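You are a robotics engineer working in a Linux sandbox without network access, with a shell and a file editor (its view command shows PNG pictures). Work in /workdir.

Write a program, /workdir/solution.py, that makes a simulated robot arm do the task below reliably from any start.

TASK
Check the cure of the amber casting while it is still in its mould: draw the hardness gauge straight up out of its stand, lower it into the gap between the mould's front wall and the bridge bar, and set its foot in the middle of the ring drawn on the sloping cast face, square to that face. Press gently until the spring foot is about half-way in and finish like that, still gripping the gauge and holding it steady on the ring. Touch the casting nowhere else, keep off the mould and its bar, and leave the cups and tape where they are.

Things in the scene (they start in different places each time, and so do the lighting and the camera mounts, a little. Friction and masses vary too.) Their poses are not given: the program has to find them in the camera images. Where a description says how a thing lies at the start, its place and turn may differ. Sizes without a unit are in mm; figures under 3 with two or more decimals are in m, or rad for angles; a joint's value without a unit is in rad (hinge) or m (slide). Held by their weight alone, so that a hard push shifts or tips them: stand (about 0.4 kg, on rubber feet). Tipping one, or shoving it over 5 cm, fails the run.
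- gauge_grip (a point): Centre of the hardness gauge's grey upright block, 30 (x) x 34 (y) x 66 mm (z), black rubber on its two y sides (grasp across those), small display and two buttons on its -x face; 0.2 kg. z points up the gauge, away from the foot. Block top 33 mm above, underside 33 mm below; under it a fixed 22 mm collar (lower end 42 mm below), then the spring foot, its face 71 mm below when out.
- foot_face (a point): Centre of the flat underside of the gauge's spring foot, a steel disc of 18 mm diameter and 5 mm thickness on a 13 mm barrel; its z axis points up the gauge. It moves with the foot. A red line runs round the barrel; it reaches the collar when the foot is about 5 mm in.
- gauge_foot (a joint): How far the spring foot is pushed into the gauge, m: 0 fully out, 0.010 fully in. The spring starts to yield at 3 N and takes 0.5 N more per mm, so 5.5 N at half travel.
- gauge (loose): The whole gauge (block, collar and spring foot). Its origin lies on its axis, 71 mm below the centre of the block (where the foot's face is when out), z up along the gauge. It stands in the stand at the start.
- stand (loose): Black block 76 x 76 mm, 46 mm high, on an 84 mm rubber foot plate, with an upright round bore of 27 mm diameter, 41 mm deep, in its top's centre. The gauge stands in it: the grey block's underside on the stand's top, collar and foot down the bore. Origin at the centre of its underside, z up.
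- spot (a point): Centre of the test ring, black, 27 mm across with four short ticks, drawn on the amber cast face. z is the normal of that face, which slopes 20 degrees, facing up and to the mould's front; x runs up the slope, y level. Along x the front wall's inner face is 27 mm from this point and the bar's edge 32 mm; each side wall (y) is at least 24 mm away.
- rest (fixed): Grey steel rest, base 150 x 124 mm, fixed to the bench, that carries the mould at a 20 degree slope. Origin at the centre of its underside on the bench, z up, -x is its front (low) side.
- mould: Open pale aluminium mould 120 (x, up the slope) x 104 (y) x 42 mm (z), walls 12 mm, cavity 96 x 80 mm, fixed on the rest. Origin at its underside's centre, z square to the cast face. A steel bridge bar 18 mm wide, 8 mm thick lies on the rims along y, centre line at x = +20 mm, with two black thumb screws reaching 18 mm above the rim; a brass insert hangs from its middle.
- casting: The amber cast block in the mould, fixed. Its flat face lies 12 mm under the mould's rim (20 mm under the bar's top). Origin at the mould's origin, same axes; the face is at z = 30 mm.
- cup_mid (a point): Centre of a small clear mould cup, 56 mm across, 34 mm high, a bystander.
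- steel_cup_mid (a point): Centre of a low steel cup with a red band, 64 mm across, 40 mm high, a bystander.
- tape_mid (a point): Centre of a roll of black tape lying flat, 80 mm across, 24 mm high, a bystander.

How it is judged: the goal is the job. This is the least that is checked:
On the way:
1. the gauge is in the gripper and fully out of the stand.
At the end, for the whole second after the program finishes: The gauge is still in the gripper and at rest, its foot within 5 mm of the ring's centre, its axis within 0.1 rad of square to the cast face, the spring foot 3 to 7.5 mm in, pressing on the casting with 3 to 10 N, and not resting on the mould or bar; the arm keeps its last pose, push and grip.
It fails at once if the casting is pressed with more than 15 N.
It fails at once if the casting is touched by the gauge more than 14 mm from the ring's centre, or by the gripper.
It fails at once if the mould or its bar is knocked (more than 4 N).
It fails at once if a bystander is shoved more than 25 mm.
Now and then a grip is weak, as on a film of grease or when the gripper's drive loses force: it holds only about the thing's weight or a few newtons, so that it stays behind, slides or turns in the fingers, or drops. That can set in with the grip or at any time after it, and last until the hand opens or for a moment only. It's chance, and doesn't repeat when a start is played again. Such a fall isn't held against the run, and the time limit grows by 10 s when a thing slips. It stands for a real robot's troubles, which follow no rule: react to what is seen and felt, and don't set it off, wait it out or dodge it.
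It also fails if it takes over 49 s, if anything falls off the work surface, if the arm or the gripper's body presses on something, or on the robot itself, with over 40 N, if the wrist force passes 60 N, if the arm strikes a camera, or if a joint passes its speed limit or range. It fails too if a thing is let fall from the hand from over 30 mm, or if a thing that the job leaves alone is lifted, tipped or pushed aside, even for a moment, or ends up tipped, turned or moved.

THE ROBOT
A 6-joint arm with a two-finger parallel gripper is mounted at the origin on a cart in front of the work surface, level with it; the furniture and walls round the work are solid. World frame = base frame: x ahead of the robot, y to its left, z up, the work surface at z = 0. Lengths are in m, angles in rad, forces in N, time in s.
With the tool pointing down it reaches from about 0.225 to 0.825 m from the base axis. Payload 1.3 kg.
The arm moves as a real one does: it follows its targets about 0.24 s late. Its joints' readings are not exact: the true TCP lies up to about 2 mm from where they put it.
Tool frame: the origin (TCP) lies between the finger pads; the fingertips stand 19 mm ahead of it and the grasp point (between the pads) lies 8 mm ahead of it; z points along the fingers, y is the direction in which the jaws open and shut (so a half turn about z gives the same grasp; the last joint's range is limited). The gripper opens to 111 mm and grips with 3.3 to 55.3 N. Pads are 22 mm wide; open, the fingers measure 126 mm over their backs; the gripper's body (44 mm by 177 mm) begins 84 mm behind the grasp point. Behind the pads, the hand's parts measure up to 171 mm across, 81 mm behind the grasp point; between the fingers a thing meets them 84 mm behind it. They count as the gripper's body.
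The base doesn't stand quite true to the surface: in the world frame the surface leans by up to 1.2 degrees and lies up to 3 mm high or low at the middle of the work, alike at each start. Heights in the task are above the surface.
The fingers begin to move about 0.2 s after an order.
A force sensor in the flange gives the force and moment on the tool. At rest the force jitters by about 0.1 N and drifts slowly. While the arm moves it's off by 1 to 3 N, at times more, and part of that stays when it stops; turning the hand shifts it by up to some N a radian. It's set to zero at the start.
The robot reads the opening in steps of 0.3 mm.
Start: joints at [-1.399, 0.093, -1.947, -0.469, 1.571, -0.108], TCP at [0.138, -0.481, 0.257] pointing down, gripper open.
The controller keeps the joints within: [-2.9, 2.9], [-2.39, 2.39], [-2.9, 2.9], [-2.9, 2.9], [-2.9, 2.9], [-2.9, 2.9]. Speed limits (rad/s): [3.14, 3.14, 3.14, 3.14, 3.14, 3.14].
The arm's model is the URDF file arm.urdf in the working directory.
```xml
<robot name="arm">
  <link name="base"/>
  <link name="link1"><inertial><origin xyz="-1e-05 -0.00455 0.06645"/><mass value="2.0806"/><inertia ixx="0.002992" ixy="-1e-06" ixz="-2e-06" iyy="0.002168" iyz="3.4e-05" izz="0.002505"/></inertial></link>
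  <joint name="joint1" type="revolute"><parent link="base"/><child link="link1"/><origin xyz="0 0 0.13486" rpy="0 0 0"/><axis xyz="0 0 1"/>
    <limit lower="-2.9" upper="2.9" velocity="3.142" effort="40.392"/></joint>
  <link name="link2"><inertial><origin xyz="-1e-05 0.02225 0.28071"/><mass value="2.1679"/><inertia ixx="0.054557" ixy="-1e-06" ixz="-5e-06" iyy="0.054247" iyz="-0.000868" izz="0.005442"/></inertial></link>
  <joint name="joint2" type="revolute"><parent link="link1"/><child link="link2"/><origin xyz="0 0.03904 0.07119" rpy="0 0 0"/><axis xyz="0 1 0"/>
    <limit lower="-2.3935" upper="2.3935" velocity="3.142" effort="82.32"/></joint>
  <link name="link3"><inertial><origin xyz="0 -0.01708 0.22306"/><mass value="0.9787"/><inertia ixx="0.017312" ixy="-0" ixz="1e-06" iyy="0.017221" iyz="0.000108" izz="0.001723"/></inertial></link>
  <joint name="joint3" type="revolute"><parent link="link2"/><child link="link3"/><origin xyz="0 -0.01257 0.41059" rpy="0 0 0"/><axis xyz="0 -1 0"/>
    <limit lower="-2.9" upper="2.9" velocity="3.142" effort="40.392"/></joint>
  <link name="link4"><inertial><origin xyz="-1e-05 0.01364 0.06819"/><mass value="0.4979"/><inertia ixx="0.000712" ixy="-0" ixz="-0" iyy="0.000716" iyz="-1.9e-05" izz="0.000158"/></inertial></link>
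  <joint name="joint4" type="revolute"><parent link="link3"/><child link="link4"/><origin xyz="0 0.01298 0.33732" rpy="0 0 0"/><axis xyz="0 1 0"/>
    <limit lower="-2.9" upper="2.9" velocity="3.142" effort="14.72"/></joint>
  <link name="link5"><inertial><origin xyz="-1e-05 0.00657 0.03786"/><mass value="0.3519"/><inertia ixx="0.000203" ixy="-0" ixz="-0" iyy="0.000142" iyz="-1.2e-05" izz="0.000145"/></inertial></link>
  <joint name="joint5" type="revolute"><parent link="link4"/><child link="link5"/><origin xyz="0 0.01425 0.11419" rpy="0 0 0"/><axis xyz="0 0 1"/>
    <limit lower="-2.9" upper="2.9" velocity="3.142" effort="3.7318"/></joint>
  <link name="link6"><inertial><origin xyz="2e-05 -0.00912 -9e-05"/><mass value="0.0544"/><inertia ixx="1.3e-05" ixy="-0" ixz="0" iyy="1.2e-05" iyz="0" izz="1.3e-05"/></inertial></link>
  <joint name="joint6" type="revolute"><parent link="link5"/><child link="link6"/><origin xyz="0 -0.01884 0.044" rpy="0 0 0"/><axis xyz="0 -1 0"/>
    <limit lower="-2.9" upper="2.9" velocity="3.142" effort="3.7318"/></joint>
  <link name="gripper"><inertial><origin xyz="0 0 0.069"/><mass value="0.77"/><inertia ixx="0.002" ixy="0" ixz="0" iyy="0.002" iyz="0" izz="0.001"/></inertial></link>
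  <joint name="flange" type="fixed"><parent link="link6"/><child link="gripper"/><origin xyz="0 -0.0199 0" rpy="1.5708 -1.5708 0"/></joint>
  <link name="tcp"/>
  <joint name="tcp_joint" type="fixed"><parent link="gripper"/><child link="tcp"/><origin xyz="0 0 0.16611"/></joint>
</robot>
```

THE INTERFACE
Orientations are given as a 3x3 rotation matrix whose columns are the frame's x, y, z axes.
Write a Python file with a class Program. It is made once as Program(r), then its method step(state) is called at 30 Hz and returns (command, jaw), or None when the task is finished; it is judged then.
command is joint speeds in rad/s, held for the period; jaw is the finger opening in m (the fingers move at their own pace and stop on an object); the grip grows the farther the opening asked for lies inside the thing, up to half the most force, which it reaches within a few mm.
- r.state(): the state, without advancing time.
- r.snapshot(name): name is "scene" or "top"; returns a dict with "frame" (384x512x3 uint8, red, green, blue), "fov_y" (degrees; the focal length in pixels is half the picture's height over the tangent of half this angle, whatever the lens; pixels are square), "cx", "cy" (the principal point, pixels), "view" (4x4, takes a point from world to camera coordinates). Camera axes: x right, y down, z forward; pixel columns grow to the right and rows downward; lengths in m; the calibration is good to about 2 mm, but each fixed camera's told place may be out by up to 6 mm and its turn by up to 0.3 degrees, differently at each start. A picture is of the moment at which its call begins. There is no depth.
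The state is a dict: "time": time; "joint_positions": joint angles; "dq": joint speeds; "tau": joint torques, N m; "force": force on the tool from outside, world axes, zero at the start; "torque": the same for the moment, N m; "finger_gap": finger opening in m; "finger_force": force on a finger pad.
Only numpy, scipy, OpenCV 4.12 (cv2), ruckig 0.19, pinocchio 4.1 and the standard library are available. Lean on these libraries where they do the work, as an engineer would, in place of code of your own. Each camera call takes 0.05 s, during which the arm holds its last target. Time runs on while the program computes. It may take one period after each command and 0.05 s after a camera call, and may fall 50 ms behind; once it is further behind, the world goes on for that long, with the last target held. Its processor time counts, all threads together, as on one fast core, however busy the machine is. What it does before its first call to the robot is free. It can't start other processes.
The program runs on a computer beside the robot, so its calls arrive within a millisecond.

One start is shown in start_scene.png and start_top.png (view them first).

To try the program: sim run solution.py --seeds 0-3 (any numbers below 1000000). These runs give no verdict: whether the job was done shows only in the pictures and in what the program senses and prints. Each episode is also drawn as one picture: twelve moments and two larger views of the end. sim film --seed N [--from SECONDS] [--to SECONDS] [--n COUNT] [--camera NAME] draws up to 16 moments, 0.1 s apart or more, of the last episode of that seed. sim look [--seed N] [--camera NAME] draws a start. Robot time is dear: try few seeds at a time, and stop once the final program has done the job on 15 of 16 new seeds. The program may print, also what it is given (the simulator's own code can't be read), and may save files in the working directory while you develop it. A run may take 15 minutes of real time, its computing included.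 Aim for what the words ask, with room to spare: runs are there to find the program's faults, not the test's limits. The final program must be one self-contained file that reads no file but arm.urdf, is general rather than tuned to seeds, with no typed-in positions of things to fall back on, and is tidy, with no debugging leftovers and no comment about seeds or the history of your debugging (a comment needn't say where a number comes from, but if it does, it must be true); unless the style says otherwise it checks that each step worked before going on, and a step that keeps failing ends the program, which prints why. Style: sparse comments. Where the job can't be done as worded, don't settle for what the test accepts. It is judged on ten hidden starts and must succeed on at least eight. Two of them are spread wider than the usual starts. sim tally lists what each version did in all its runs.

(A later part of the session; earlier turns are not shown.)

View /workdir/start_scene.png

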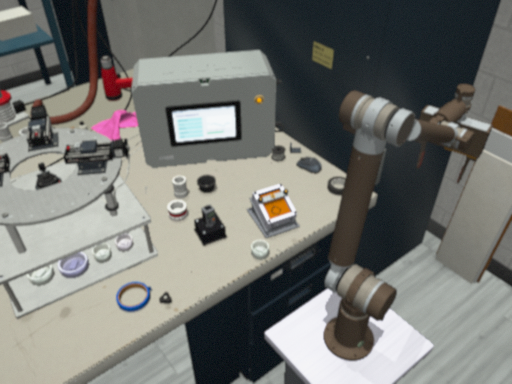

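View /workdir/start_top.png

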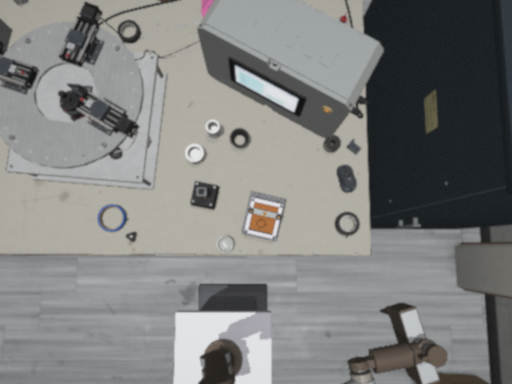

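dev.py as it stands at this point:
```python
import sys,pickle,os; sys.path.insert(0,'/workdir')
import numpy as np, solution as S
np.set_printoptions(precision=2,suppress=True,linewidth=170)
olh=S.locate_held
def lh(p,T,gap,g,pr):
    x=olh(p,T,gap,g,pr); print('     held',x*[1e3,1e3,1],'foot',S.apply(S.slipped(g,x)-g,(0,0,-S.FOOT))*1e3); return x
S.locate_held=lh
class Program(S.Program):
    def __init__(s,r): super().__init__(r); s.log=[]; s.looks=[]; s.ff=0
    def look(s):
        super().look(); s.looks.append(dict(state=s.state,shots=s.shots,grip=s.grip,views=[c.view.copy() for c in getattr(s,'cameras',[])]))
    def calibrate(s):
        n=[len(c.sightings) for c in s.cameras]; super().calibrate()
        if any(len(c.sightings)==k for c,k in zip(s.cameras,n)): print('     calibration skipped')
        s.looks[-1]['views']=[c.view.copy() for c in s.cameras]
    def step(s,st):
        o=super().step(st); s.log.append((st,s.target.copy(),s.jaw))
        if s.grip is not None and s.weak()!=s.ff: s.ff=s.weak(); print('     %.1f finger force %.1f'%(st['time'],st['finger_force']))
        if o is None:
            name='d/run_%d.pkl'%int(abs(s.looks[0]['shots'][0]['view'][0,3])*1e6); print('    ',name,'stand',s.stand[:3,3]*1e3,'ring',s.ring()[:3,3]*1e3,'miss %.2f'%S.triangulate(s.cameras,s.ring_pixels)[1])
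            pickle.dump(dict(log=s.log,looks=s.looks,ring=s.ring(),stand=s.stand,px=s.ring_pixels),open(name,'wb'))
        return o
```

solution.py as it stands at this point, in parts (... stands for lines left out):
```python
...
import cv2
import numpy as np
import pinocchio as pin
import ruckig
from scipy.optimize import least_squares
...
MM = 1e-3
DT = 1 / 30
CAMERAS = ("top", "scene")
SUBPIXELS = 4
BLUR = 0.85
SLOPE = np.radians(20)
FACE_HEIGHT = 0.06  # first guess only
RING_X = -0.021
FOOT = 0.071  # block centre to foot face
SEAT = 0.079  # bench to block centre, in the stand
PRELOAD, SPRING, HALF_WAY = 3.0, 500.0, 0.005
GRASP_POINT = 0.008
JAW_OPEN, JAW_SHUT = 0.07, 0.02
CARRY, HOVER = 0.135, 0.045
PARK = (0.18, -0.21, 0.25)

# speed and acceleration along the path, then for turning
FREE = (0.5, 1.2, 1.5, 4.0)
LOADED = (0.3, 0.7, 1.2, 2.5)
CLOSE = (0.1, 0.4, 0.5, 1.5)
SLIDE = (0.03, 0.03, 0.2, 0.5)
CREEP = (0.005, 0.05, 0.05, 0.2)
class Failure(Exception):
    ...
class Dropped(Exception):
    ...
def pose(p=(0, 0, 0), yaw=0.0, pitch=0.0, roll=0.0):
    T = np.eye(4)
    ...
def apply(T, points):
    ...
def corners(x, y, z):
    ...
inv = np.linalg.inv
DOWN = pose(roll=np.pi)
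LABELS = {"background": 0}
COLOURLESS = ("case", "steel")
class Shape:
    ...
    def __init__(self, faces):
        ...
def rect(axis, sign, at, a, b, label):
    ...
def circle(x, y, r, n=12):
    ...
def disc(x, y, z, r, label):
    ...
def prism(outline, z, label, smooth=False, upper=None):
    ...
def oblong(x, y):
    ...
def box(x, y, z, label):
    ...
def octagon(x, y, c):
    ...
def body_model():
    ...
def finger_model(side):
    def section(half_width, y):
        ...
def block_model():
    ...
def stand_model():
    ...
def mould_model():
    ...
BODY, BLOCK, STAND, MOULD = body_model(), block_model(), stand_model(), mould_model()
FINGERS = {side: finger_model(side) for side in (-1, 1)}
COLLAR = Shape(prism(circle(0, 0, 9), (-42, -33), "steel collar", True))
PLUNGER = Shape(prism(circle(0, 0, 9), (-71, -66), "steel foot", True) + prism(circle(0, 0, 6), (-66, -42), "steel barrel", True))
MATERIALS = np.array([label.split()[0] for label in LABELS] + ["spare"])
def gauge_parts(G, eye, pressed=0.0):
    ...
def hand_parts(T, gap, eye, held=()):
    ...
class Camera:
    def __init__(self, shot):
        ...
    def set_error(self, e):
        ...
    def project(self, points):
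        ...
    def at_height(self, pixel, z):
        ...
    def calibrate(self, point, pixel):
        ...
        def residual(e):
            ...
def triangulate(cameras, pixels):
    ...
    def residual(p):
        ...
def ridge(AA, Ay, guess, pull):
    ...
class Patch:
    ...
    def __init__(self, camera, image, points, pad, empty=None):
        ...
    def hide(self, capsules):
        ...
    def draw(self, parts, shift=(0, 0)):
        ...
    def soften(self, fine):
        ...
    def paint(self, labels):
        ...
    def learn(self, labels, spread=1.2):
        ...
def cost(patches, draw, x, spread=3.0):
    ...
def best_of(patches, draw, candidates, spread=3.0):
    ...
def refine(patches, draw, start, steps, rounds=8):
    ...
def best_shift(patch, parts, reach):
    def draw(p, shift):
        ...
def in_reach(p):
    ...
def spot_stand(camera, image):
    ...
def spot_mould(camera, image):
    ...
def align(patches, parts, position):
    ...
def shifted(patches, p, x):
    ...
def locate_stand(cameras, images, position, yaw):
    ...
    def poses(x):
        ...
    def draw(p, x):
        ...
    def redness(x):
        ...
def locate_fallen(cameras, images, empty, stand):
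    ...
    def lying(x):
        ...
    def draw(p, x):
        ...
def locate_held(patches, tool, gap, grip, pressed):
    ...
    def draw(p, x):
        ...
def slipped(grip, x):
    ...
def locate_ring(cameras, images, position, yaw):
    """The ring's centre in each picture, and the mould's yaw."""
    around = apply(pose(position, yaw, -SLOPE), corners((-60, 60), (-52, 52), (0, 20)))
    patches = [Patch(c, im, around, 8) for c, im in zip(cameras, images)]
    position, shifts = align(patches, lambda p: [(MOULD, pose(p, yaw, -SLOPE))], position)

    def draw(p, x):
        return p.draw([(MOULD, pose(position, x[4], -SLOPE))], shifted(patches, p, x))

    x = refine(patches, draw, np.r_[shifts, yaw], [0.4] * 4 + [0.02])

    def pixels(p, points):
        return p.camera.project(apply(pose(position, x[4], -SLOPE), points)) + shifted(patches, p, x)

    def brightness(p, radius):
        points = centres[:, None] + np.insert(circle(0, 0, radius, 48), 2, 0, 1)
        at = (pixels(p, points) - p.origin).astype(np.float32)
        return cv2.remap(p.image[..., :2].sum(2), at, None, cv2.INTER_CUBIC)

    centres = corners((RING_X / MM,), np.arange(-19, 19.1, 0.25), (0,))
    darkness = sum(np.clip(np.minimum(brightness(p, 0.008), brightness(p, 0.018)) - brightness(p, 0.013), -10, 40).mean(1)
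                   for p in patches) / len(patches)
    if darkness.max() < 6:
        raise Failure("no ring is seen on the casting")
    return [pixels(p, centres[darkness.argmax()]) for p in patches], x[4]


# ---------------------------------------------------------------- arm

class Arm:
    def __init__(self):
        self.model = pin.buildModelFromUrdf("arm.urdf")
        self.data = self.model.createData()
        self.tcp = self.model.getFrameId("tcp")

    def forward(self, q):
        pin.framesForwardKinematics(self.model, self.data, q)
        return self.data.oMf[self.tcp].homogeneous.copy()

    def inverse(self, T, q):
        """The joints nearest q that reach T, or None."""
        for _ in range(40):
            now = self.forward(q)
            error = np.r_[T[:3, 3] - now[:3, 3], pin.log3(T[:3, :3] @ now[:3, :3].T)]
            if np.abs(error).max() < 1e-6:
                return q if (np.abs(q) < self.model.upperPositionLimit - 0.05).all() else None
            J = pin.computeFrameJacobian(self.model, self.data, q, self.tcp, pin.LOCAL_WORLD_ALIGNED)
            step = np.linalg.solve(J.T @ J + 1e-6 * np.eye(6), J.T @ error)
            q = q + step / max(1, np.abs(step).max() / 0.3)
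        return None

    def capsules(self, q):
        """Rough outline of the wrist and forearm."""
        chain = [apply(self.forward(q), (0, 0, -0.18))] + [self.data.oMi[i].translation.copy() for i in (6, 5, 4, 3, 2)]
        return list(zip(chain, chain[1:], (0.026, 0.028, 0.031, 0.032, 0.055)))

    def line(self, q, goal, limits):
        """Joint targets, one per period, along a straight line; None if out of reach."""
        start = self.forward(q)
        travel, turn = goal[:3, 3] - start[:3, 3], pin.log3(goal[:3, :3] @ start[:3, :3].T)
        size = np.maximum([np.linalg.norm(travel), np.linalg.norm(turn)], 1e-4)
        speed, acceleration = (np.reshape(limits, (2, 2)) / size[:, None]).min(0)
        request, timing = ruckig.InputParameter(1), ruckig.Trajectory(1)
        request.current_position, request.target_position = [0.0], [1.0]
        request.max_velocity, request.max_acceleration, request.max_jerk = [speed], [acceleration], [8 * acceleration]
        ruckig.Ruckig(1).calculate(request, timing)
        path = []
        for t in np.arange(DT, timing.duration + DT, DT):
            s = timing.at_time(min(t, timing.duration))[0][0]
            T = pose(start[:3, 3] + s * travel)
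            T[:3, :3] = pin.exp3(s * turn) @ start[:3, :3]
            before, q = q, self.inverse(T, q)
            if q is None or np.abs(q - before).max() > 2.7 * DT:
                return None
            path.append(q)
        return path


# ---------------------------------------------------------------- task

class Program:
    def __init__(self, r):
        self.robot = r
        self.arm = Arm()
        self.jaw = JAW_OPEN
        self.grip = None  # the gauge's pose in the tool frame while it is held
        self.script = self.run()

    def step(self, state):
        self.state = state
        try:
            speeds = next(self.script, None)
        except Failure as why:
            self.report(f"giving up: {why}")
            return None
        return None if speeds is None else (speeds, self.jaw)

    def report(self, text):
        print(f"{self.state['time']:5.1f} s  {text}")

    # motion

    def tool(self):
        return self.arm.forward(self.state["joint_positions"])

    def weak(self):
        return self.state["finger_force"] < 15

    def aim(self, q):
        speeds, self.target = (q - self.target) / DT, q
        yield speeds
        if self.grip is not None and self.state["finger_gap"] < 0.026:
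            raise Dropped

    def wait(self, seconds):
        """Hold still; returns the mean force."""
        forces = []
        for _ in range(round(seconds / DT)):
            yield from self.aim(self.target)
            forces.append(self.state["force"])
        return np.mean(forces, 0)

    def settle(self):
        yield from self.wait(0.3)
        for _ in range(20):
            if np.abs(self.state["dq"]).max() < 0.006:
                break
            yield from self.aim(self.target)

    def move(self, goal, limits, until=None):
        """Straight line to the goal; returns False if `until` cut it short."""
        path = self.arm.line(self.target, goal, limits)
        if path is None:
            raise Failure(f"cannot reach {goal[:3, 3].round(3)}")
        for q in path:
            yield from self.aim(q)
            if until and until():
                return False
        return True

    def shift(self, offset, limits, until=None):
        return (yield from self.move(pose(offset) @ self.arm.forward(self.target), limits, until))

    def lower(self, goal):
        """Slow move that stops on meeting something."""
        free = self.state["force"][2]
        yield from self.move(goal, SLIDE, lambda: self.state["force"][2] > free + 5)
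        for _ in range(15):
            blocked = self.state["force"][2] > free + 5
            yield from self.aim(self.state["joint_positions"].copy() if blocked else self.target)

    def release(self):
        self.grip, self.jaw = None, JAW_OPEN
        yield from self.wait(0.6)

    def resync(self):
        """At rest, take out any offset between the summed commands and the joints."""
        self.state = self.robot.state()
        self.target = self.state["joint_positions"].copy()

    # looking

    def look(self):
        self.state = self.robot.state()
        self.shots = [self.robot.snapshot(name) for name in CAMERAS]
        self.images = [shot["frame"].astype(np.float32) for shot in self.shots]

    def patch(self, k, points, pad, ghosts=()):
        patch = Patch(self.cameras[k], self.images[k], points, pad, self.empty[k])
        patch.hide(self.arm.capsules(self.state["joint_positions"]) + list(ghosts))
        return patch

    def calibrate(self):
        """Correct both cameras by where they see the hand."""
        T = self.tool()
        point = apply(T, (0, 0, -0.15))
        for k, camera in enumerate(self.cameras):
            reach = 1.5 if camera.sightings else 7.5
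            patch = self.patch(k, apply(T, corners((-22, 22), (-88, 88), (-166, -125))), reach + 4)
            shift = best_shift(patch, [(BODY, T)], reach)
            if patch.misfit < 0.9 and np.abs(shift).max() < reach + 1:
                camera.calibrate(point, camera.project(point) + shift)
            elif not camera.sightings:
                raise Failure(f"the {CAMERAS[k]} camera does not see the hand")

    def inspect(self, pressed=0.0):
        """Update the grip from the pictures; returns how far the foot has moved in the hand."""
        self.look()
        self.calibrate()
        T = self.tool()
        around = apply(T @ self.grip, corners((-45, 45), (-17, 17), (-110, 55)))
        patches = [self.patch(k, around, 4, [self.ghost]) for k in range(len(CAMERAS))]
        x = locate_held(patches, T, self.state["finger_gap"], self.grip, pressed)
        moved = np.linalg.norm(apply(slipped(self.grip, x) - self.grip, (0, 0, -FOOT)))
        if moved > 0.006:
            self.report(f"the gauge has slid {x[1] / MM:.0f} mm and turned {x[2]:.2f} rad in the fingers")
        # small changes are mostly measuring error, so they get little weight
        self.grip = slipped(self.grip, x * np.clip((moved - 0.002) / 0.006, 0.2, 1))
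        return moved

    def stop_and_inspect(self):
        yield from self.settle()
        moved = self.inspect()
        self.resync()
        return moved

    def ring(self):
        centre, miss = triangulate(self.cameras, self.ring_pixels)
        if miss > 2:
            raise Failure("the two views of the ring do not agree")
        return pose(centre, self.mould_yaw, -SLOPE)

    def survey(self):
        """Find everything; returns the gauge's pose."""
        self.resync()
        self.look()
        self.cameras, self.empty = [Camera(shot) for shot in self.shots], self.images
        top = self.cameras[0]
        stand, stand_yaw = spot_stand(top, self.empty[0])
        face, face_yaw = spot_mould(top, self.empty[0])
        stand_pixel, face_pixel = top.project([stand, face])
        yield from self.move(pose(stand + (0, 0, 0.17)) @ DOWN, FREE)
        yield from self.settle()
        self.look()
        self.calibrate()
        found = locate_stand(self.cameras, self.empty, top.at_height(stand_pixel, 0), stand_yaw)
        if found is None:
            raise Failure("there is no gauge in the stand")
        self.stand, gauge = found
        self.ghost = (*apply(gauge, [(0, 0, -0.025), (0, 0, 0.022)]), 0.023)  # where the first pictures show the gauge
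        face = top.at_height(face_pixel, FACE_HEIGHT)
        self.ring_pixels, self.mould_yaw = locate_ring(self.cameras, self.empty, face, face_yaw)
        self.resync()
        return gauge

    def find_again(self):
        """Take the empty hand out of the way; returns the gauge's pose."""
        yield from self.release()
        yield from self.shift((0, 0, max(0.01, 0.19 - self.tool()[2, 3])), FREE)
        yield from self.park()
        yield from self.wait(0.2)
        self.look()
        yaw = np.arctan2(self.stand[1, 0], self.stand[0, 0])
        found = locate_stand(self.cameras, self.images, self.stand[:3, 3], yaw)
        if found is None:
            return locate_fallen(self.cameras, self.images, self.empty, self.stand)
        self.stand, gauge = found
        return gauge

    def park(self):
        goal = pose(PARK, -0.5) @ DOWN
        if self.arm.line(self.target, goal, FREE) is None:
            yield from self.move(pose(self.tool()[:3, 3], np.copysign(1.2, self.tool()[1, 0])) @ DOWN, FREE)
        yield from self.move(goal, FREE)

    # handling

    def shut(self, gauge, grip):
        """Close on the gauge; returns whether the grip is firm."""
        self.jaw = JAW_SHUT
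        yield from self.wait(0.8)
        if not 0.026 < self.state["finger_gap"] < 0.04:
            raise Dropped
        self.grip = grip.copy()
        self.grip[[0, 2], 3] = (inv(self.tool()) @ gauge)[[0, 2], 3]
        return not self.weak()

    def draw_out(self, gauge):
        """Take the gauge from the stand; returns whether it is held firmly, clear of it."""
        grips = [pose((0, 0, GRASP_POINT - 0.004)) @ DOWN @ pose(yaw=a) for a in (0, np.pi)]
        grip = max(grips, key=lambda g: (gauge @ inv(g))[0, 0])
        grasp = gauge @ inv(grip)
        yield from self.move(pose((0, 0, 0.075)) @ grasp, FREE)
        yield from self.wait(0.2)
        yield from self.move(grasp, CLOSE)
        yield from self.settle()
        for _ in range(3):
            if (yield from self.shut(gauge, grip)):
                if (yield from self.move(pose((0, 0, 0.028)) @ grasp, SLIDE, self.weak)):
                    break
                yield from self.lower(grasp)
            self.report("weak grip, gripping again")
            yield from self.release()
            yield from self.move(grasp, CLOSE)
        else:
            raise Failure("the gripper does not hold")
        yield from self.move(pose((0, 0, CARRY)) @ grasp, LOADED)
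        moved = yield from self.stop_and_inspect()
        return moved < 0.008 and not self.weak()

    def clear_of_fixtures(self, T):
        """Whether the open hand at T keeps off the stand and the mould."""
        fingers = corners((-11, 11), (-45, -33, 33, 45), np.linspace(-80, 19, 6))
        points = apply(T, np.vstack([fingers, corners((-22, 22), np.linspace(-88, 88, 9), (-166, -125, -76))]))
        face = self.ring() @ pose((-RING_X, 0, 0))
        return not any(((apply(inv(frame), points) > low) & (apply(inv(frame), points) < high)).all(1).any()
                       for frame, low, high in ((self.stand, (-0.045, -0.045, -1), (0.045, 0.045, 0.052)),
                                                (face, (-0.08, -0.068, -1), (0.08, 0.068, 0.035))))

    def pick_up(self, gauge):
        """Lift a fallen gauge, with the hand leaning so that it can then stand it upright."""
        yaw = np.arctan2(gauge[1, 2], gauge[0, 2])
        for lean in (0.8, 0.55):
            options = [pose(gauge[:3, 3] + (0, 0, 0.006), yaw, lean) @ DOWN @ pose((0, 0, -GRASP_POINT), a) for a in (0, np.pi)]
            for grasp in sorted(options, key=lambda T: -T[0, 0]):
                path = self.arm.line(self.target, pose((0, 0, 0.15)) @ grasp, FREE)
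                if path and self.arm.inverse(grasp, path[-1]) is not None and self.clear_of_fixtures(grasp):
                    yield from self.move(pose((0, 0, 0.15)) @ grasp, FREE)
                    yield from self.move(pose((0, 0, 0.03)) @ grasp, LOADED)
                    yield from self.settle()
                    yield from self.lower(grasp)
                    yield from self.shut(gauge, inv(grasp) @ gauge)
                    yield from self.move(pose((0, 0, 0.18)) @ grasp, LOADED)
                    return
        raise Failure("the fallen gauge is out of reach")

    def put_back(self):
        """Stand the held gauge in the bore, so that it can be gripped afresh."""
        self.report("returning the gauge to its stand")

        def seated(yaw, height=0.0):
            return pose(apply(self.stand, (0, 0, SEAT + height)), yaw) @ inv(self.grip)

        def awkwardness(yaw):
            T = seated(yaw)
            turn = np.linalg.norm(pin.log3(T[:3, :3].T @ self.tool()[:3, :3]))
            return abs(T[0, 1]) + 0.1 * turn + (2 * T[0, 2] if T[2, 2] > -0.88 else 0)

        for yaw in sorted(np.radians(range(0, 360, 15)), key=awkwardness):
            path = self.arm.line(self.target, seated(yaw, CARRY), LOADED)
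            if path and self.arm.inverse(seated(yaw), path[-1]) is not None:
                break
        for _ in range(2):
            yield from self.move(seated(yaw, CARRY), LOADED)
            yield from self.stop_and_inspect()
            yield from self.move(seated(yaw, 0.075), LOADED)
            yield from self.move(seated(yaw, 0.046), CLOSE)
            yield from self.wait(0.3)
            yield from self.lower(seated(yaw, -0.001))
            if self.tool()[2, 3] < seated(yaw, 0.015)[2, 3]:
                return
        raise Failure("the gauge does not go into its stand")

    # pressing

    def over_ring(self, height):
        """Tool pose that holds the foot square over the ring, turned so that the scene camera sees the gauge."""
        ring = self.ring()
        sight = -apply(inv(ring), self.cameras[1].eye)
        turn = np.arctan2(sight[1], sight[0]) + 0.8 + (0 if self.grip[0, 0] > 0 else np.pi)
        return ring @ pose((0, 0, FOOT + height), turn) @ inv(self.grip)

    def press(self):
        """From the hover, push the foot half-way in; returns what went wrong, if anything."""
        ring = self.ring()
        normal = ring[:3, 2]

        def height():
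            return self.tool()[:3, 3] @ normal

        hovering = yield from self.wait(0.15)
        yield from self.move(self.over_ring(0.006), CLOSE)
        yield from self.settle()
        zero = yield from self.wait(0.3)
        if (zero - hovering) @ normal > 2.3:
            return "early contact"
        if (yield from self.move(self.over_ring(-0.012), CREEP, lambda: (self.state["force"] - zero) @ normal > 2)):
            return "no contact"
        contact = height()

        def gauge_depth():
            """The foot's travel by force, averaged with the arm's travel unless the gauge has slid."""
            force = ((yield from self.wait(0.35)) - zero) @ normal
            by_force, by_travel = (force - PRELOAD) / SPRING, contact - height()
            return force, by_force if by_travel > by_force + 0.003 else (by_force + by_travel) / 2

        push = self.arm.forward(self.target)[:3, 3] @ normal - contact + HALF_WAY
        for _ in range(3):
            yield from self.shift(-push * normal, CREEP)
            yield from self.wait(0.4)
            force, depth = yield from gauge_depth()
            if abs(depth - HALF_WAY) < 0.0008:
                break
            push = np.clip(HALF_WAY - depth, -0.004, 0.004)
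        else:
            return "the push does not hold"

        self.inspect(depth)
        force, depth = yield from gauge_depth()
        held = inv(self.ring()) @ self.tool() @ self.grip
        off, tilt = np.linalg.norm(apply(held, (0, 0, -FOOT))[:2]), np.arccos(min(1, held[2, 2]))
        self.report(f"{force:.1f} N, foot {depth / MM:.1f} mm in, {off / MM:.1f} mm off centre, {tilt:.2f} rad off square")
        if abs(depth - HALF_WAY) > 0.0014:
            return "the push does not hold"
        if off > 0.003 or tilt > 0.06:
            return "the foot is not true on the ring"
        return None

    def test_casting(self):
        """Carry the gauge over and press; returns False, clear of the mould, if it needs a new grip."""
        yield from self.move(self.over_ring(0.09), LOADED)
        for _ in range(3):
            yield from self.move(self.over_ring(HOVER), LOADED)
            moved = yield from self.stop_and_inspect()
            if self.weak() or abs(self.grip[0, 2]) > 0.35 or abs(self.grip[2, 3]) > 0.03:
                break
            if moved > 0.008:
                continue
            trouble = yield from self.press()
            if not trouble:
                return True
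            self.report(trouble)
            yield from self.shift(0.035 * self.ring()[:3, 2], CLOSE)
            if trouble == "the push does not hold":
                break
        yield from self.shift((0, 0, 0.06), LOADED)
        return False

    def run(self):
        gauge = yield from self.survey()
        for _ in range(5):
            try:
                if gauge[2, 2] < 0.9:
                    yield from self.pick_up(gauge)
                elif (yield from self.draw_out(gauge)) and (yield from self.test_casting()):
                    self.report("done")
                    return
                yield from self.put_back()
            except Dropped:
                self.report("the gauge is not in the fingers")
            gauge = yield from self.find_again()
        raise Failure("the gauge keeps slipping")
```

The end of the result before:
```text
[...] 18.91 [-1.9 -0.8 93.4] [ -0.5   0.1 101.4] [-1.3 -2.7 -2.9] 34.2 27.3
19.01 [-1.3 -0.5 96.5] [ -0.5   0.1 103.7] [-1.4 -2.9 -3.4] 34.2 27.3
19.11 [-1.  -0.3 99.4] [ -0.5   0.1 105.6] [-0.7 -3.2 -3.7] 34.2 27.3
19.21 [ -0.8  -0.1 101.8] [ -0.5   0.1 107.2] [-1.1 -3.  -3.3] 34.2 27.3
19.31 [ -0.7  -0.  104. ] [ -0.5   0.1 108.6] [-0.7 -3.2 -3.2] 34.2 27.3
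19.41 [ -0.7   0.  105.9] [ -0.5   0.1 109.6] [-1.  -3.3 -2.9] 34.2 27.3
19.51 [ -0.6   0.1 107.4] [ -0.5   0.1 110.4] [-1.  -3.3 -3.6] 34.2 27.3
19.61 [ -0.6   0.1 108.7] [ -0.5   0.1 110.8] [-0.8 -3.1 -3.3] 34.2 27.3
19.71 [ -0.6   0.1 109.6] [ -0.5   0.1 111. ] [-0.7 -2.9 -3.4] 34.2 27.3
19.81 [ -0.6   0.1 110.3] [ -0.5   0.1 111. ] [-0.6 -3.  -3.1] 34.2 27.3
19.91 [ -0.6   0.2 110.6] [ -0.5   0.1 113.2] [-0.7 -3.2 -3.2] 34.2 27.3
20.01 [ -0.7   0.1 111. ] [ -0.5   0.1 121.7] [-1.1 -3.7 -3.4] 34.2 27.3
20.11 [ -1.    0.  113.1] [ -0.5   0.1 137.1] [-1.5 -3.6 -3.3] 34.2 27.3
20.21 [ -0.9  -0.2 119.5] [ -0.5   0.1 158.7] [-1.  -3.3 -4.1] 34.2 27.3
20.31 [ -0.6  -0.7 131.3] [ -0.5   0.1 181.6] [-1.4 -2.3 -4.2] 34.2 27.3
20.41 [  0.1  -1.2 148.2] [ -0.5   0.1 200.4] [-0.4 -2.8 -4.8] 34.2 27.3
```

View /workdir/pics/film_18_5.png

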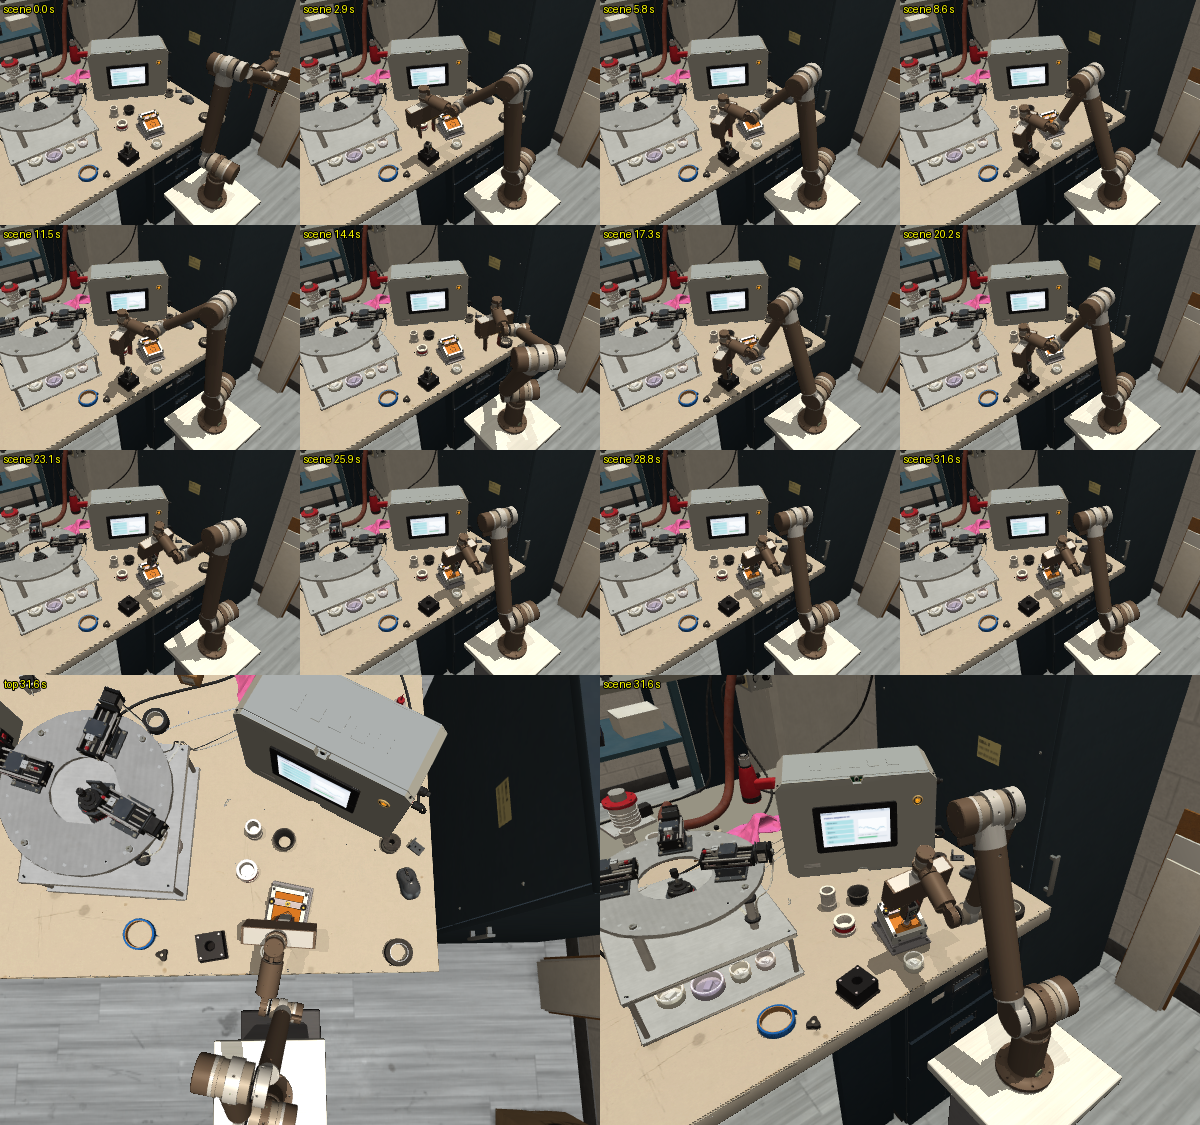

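```bash
cd /workdir; sed -i 's/return self.state\["finger_force"\] < 15/return self.state["finger_force"] < 0.85 * FULL_GRIP/; s/^JAW_OPEN, JAW_SHUT = 0.07, 0.02/JAW_OPEN, JAW_SHUT = 0.07, 0.02\nFULL_GRIP = 55.3 \/ 2/' solution.py
cat > inj.py <<'E'
import sys; sys.path.insert(0,'/workdir')
import dev, numpy as np, solution as S
class Base(dev.Program):
    t0=None; at=0; dur=0; gap=.05
    def test_casting(s):
        if s.t0 is None: s.t0=s.state['time']
        return (yield from super().test_casting())
    def step(s,st):
        o=super().step(st)
        if o and s.t0 and s.at<=st['time']-s.t0<s.at+s.dur: return o[0],s.gap
        return o
    def pick_up(s,g):
        print('     fallen',g[:3,3]*1e3,g[:3,2],g[:3,1]); yield from super().pick_up(g)
E
cat > injA.py <<'E'
import sys; sys.path.insert(0,'/workdir')
import inj
class Program(inj.Base): at=.45; dur=.3
E
cat > injC.py <<'E'
import sys; sys.path.insert(0,'/workdir')
import inj
class Program(inj.Base):
    n=0
    def press(s):
        o=yield from super().press(); s.n+=1
        return "the push does not hold" if s.n==1 else o
E
sim run injA.py --seeds 8-9; sim run injC.py --seeds 10-10
```

```text
seed 8: ran (17.13 s, 2.6 s of it while the program computed)
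  peaks (forces smoothed over 0.04 s; joint_speed as a share of its limit): {'wrist_N': 3.93, 'joint_speed': 0.41}
  printed:
         held [1.05 1.04 0.03] foot [3.18 0.   0.98]
         11.9 finger force 0.0
     12.4 s  the gauge is not in the fingers
         fallen [470.35 -13.94  15.63] [-0.29 -0.96  0.  ] [0. 0. 1.]
     14.7 s  giving up: the fallen gauge is out of reach
         d/run_86199.pkl stand [569.58 154.83  -2.23] ring [ 410.14 -151.29   61.16] miss 0.17
seed 9: ran (17.72 s, 3.02 s of it while the program computed)
  peaks (forces smoothed over 0.04 s; joint_speed as a share of its limit): {'wrist_N': 4.18, 'joint_speed': 0.41}
  printed:
         held [-1.57 -0.46  0.02] foot [-0.25  0.   -0.44]
         12.4 finger force 0.0
     12.9 s  the gauge is not in the fingers
         fallen [ 410.03 -132.46    8.68] [-0.25 -0.97 -0.03] [-0.97  0.25  0.  ]
     15.2 s  giving up: the fallen gauge is out of reach
         d/run_79853.pkl stand [529.17  89.13  -4.95] ring [ 517.   -153.56   59.94] miss 0.19
seed 8 drawn, picture: /workdir/pics/film_20_8.png
seed 9 drawn, picture: /workdir/pics/film_20_9.png
2 run
seed 10: stopped at 49.00 s: out of time (49.0 s, 4.11 s of it while the program computed)
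  peaks (forces smoothed over 0.04 s; joint_speed as a share of its limit): {'wrist_N': 3.99, 'joint_speed': 0.55}
  printed:
         held [-0.    1.32 -0.01] foot [-0.47  0.    1.32]
         held [-0.14 -0.89  0.  ] foot [ 0.05  0.   -0.89]
         held [-0.1  -0.08 -0.01] foot [-0.76  0.   -0.08]
     21.1 s  5.6 N, foot 5.0 mm in, 0.8 mm off centre, 0.00 rad off square
     21.1 s  the push does not hold
     22.5 s  returning the gauge to its stand
         held [-0.84  0.38  0.02] foot [0.33 0.   0.39]
         held [0.28 0.93 0.02] foot [1.96 0.   0.91]
         held [ 0.6  -0.75  0.  ] foot [ 0.8   0.   -0.75]
seed 10 drawn, picture: /workdir/pics/film_21_10.png
1 run
```

View /workdir/pics/film_20_8.png

View /workdir/pics/film_20_9.png

View /workdir/pics/film_21_10.png

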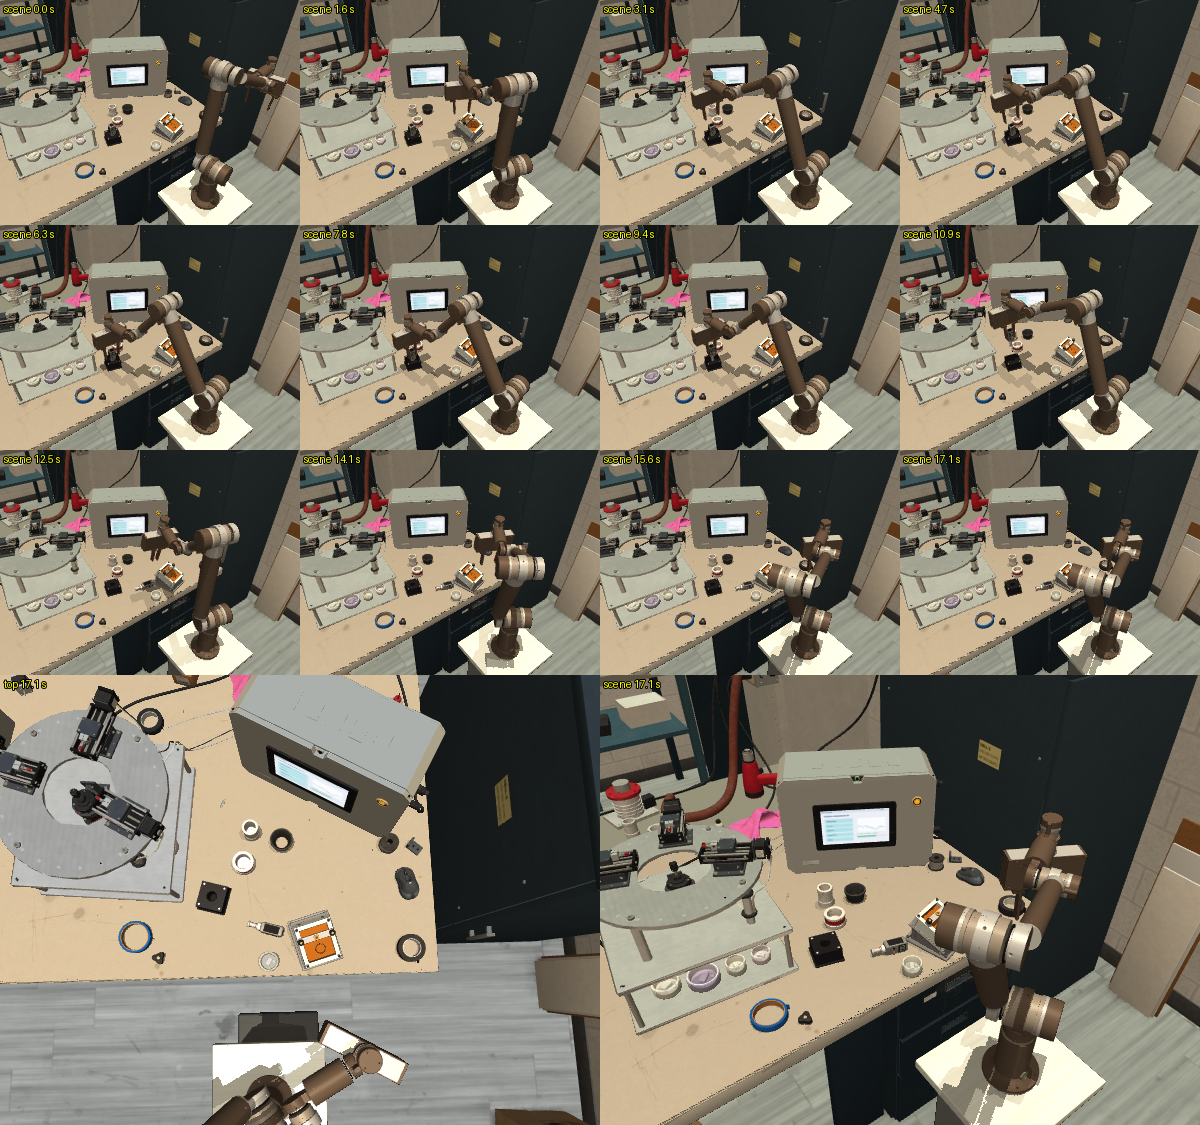

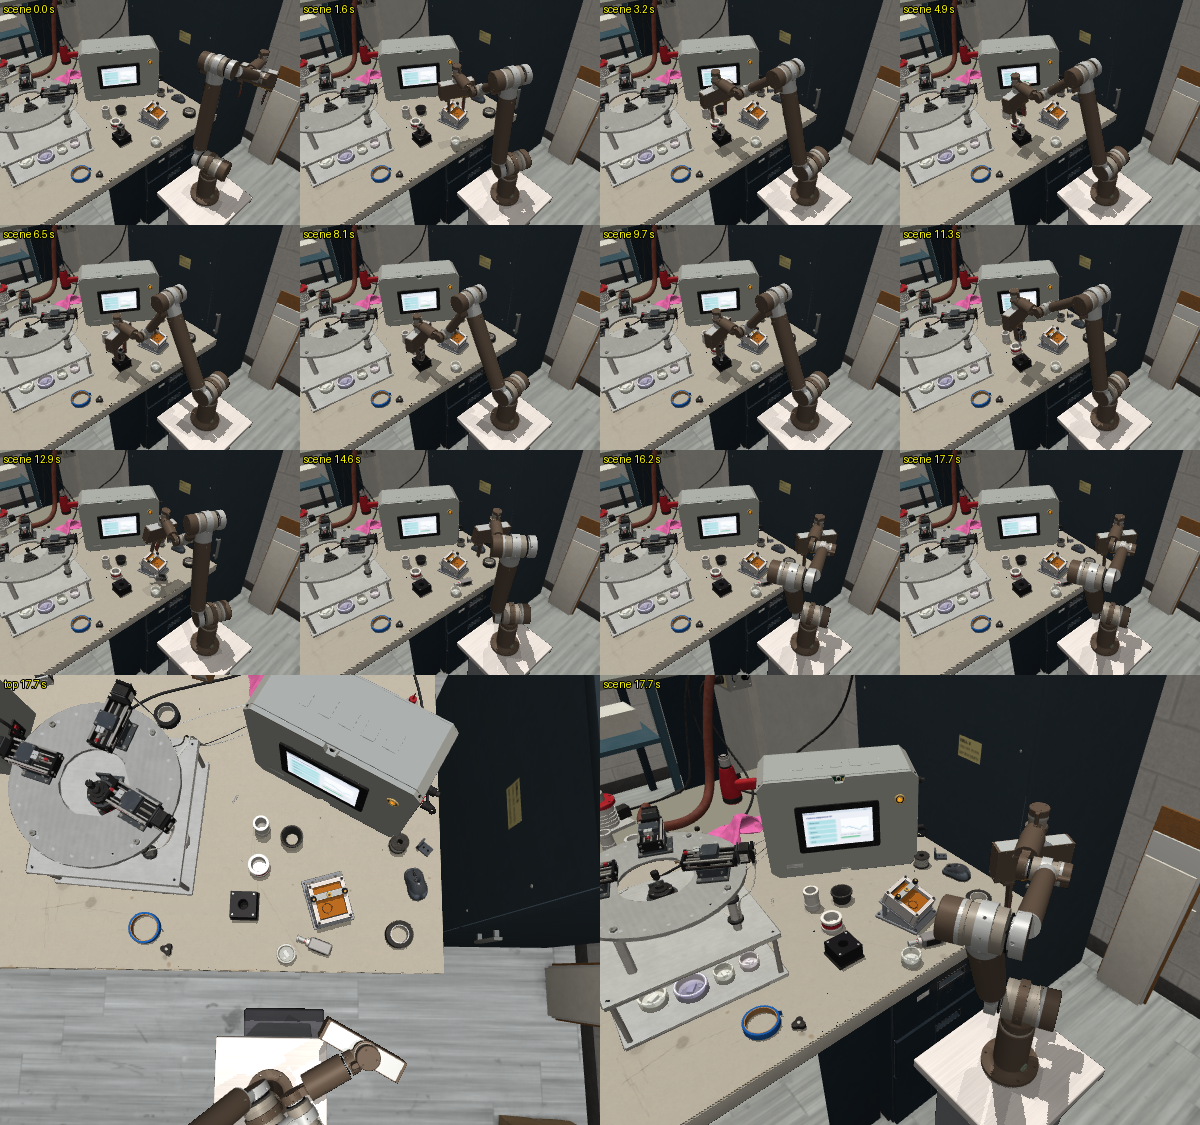

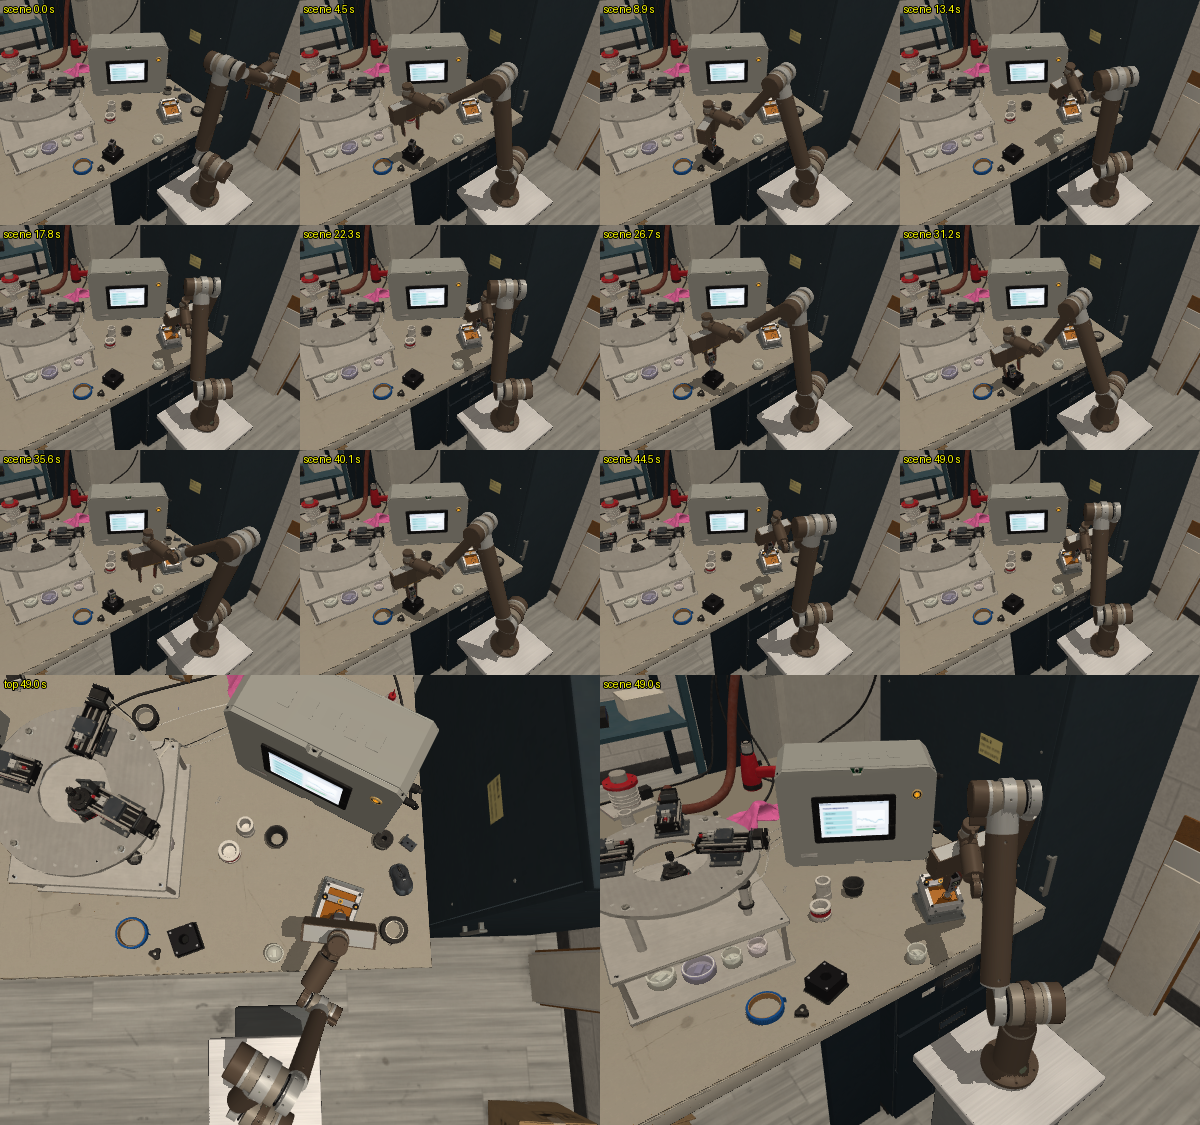

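```bash
cd /workdir; python3 - <<'E'
s=open('solution.py').read()
def sub(a,b):
    global s
    assert a in s,a
    s=s.replace(a,b)
def rep(a,b,new):
    global s
    i=s.index(a); j=s.index(b,i) if b else len(s); s=s[:i]+new+s[j:]
sub("PARK = (0.18, -0.21, 0.25)","PARK = (0.18, -0.35, 0.25)")
sub("corners((-45, 45), (-17, 17), (-110, 55))","corners((-35, 35), (-25, 25), (-110, 55))")
sub("0.006, 0.2, 1)","0.006, 0.3, 1)")
sub('''        yield from self.move(pose((0, 0, 0.075)) @ grasp, FREE)
        yield from self.wait(0.2)
        yield from self.move(grasp, CLOSE)
''','''        offset = inv(grasp) @ self.tool()
        if np.linalg.norm(offset[:2, 3]) > 0.008 or np.trace(offset[:3, :3]) < 2.9 or offset[2, 3] < -0.04:
            yield from self.rise()
            yield from self.move(pose((0, 0, 0.075)) @ grasp, FREE)
            yield from self.wait(0.2)
        yield from self.move(grasp, CLOSE)
''')
sub('''        yield from self.shift((0, 0, max(0.01, 0.19 - self.tool()[2, 3])), FREE)
        yield from self.park()
''','''        yield from self.rise()
        yield from self.move(pose(PARK, -0.5) @ DOWN, FREE)
''')
rep("    def park(self)","    # handling","")
sub('''    def lower(self''','''    def rise(self):
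        """Lift the empty hand clear of everything, and unwind it if it is turned far."""
        T = self.arm.forward(self.target)
        if T[2, 3] < 0.155:
            yield from self.shift((0, 0, 0.17 - T[2, 3]), FREE)
        if T[0, 0] < 0:
            yield from self.move(pose((*T[:2, 3], 0.2), -np.sign(self.target[5])) @ DOWN, FREE)

    def lower(self''')
rep("        return not any(((apply","    def pick_up",'''        solids = ((self.stand, (-45, -45, -50), (45, 45, 52)), (face, (-75, -62, -100), (70, 62, 19)),
                  (face, (4, -60, 0), (36, 60, 37)))
        for frame, low, high in solids:
            local = apply(inv(frame), points) / MM
            if ((local > low) & (local < high)).all(1).any():
                return False
        return True

''')
rep("    def pick_up","    def put_back",'''    def pick_up(self, gauge):
        """Lift a fallen gauge, leaning the hand towards its top as far as there is room."""
        yaw = np.arctan2(gauge[1, 2], gauge[0, 2])
        for lean in (0.7, 0.5, 0.3, 0.15):
            for turn in (np.pi, 0):
                grasp = pose(gauge[:3, 3] + (0, 0, 0.005), yaw, lean) @ DOWN @ pose((0, 0, -GRASP_POINT), turn)
                above = pose((0, 0, 0.17)) @ grasp
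                if self.clear_of_fixtures(grasp) and self.can_reach(above, grasp):
                    yield from self.move(above, FREE)
                    yield from self.move(pose((0, 0, 0.035)) @ grasp, LOADED)
                    yield from self.settle()
                    yield from self.lower(grasp)
                    firm = yield from self.shut(gauge, inv(grasp) @ gauge)
                    if not firm:
                        yield from self.release()
                        yield from self.shut(gauge, inv(grasp) @ gauge)
                    yield from self.move(above, LOADED)
                    return True
        raise Failure("the fallen gauge is out of reach")

''')
sub('''    def shift(self''','''    def can_reach(self, first, then):
        path = self.arm.line(self.target, first, FREE)
        return path is not None and self.arm.inverse(then, path[-1]) is not None

    def shift(self''')
rep("    def put_back","    # pressing",'''    def choose_turn(self, frame, sight, clearance):
        """Turn of the gauge about the frame's z axis for setting its foot on the frame's origin.

        An upright grip is turned to show the gauge along the line of sight; a leaning hand leans away from it.
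        """
        axes = inv(self.grip)[:3, :3]
        if axes[2, 2] < -0.85:
            best = np.arctan2(sight[1], sight[0]) + 0.8 - np.arctan2(axes[1, 0], axes[0, 0])
        else:
            best = 0.2 - np.arctan2(-axes[1, 2], -axes[0, 2])
        for turn in best + np.array([0, 0.3, -0.3, 0.6, -0.6, 0.9, -0.9]):
            if self.can_reach(self.over(frame, turn, clearance), self.over(frame, turn, -0.01)):
                return turn
        raise Failure("the arm cannot reach with the gauge held like this")

    def over(self, frame, turn, height):
        """Tool pose that holds the foot at a height over the frame's origin, square to it."""
        return frame @ pose((0, 0, FOOT + height), turn) @ inv(self.grip)

    def put_back(self):
        """Stand the held gauge in the bore and let go; returns its pose."""
        self.report("returning the gauge to its stand")
        seat = pose(apply(self.stand, (0, 0, SEAT - FOOT)))
        turn = self.choose_turn(seat, seat[:3, 3] - self.cameras[1].eye, CARRY)
        for _ in range(2):
            yield from self.move(self.over(seat, turn, CARRY), LOADED)
            yield from self.stop_and_inspect()
            yield from self.move(self.over(seat, turn, 0.047), LOADED)
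            yield from self.settle()
            yield from self.lower(self.over(seat, turn, -0.001))
            left = (self.tool() - self.over(seat, turn, 0))[2, 3]
            if left < 0.015:
                yield from self.release()
                if left > 0.004:
                    return (yield from self.find_again())
                return seat @ pose((0, 0, FOOT), turn)
        raise Failure("the gauge does not go into its stand")

''')
rep("    def over_ring","    def press",'''    def over_ring(self, height):
        return self.over(self.ring(), self.turn, height)

''')
sub('''        yield from self.move(self.over_ring(0.09), LOADED)
''','''        self.turn = self.choose_turn(self.ring(), -apply(inv(self.ring()), self.cameras[1].eye), 0.09)
        yield from self.move(self.over_ring(0.09), LOADED)
''')
sub("if self.weak() or abs(self.grip[0, 2]) > 0.35 or abs(self.grip[2, 3]) > 0.03:","if self.weak() or moved > 0.025:")
rep("    def run(self)",None,'''    def run(self):
        gauge = yield from self.survey()
        for _ in range(5):
            try:
                take = self.draw_out if gauge[2, 2] > 0.9 else self.pick_up
                if (yield from take(gauge)) and (yield from self.test_casting()):
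                    self.report("done")
                    return
                gauge = yield from self.put_back()
            except Dropped:
                self.report("the gauge is not in the fingers")
                gauge = yield from self.find_again()
        raise Failure("the gauge keeps slipping")
''')
sub("An upright grip is turned to show the gauge along the line of sight; a leaning hand leans away from it.","An upright hand is turned so that it does not hide the gauge; a leaning hand leans away from the robot.")
open('solution.py','w').write(s)
E
sed -i 's/; yield from super().pick_up(g)/; return (yield from super().pick_up(g))/' inj.py
cat > injB.py <<'E'
import sys; sys.path.insert(0,'/workdir')
import inj
class Program(inj.Base): at=.6; dur=.06; gap=.038
E
sim run injA.py --seeds 8-9; sim run injC.py --seeds 10-10;  sim run injB.py --seeds 11-11
```

```text
seed 8: ran (38.89 s, 3.26 s of it while the program computed)
  peaks (forces smoothed over 0.04 s; joint_speed as a share of its limit): {'wrist_N': 3.93, 'joint_speed': 0.41}
  printed:
         8.5 finger force 18.8
     10.6 s  weak grip, gripping again
         12.1 finger force 27.6
         held [0.66 1.62 0.03] foot [2.87 0.   1.53]
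         16.8 finger force 0.0
     17.3 s  the gauge is not in the fingers
         fallen [469.9  -16.87  15.61] [-0.24 -0.97  0.05] [0.01 0.05 1.  ]
         27.5 finger force 27.6
         held [-0.65  2.07  0.05] foot [ 0.86  0.   -1.26]
         held [-0.4   0.73  0.04] foot [ 0.65  0.   -1.72]
     37.6 s  5.7 N, foot 5.2 mm in, 0.9 mm off centre, 0.01 rad off square
     37.6 s  done
         d/run_86199.pkl stand [569.58 154.83  -2.23] ring [ 411.17 -152.17   59.35] miss 0.19
seed 9: ran (17.25 s, 2.75 s of it while the program computed)
  peaks (forces smoothed over 0.04 s; joint_speed as a share of its limit): {'wrist_N': 4.18, 'joint_speed': 0.41}
  printed:
         held [-1.57 -0.38  0.02] foot [-0.22  0.   -0.36]
         12.3 finger force 0.0
     12.7 s  the gauge is not in the fingers
         fallen [ 427.82 -143.67    9.43] [-0.3  -0.95  0.07] [0.02 0.06 1.  ]
     14.8 s  giving up: the fallen gauge is out of reach
         d/run_79853.pkl stand [529.17  89.13  -4.95] ring [ 517.01 -153.56   59.93] miss 0.19
seed 8 drawn, picture: /workdir/pics/film_23_8.png
seed 9 drawn, picture: /workdir/pics/film_23_9.png
2 run
seed 10: ran (47.02 s, 3.68 s of it while the program computed)
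  peaks (forces smoothed over 0.04 s; joint_speed as a share of its limit): {'wrist_N': 3.86, 'joint_speed': 0.5}
  printed:
         held [ 0.17  1.59 -0.01] foot [-0.41  0.    1.59]
         held [-0.1  -1.06  0.01] foot [ 0.44  0.   -1.06]
         held [-0.07 -0.16 -0.01] foot [-0.65  0.   -0.17]
     21.0 s  5.6 N, foot 5.0 mm in, 0.9 mm off centre, 0.00 rad off square
     21.0 s  the push does not hold
     22.4 s  returning the gauge to its stand
         held [-0.78  2.04  0.01] foot [0.01 0.   2.04]
         held [-0.59  1.51  0.01] foot [0.37 0.   1.51]
         held [ 0.38 -1.36 -0.  ] foot [ 0.32  0.   -1.36]
         held [ 0.48  0.01 -0.01] foot [-0.14  0.    0.01]
     45.7 s  5.9 N, foot 5.3 mm in, 0.6 mm off centre, 0.00 rad off square
     45.7 s  done
         d/run_95934.pkl stand [437.36 223.88  -3.57] ring [ 495.16 -224.91   60.55] miss 0.08
seed 10 drawn, picture: /workdir/pics/film_24_10.png
1 run
seed 11: ran (24.82 s, 3.35 s of it while the program computed)
  peaks (forces smoothed over 0.04 s; joint_speed as a share of its limit): {'wrist_N': 4.51, 'joint_speed': 0.47}
  printed:
         held [1.78 1.16 0.01] foot [2.72 0.   1.13]
         12.6 finger force 0.0
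         12.7 finger force 27.5
         held [-1.22 12.56 -0.12] foot [-10.94   0.    11.92]
     14.2 s  the gauge has slid 13 mm and turned -0.12 rad in the fingers
         held [-6.55  8.02  0.13] foot [5.15 0.   9.45]
     16.0 s  the gauge has slid 8 mm and turned 0.13 rad in the fingers
         held [-0.74  1.11  0.01] foot [0.02 0.   1.15]
         held [-0.    0.37  0.  ] foot [0.06 0.   0.37]
     23.5 s  5.7 N, foot 5.1 mm in, 0.2 mm off centre, 0.00 rad off square
     23.5 s  done
         d/run_94052.pkl stand [423.42 100.88  -4.04] ring [484.79 -42.37  59.61] miss 0.01
seed 11 drawn, picture: /workdir/pics/film_25_11.png
1 run
```

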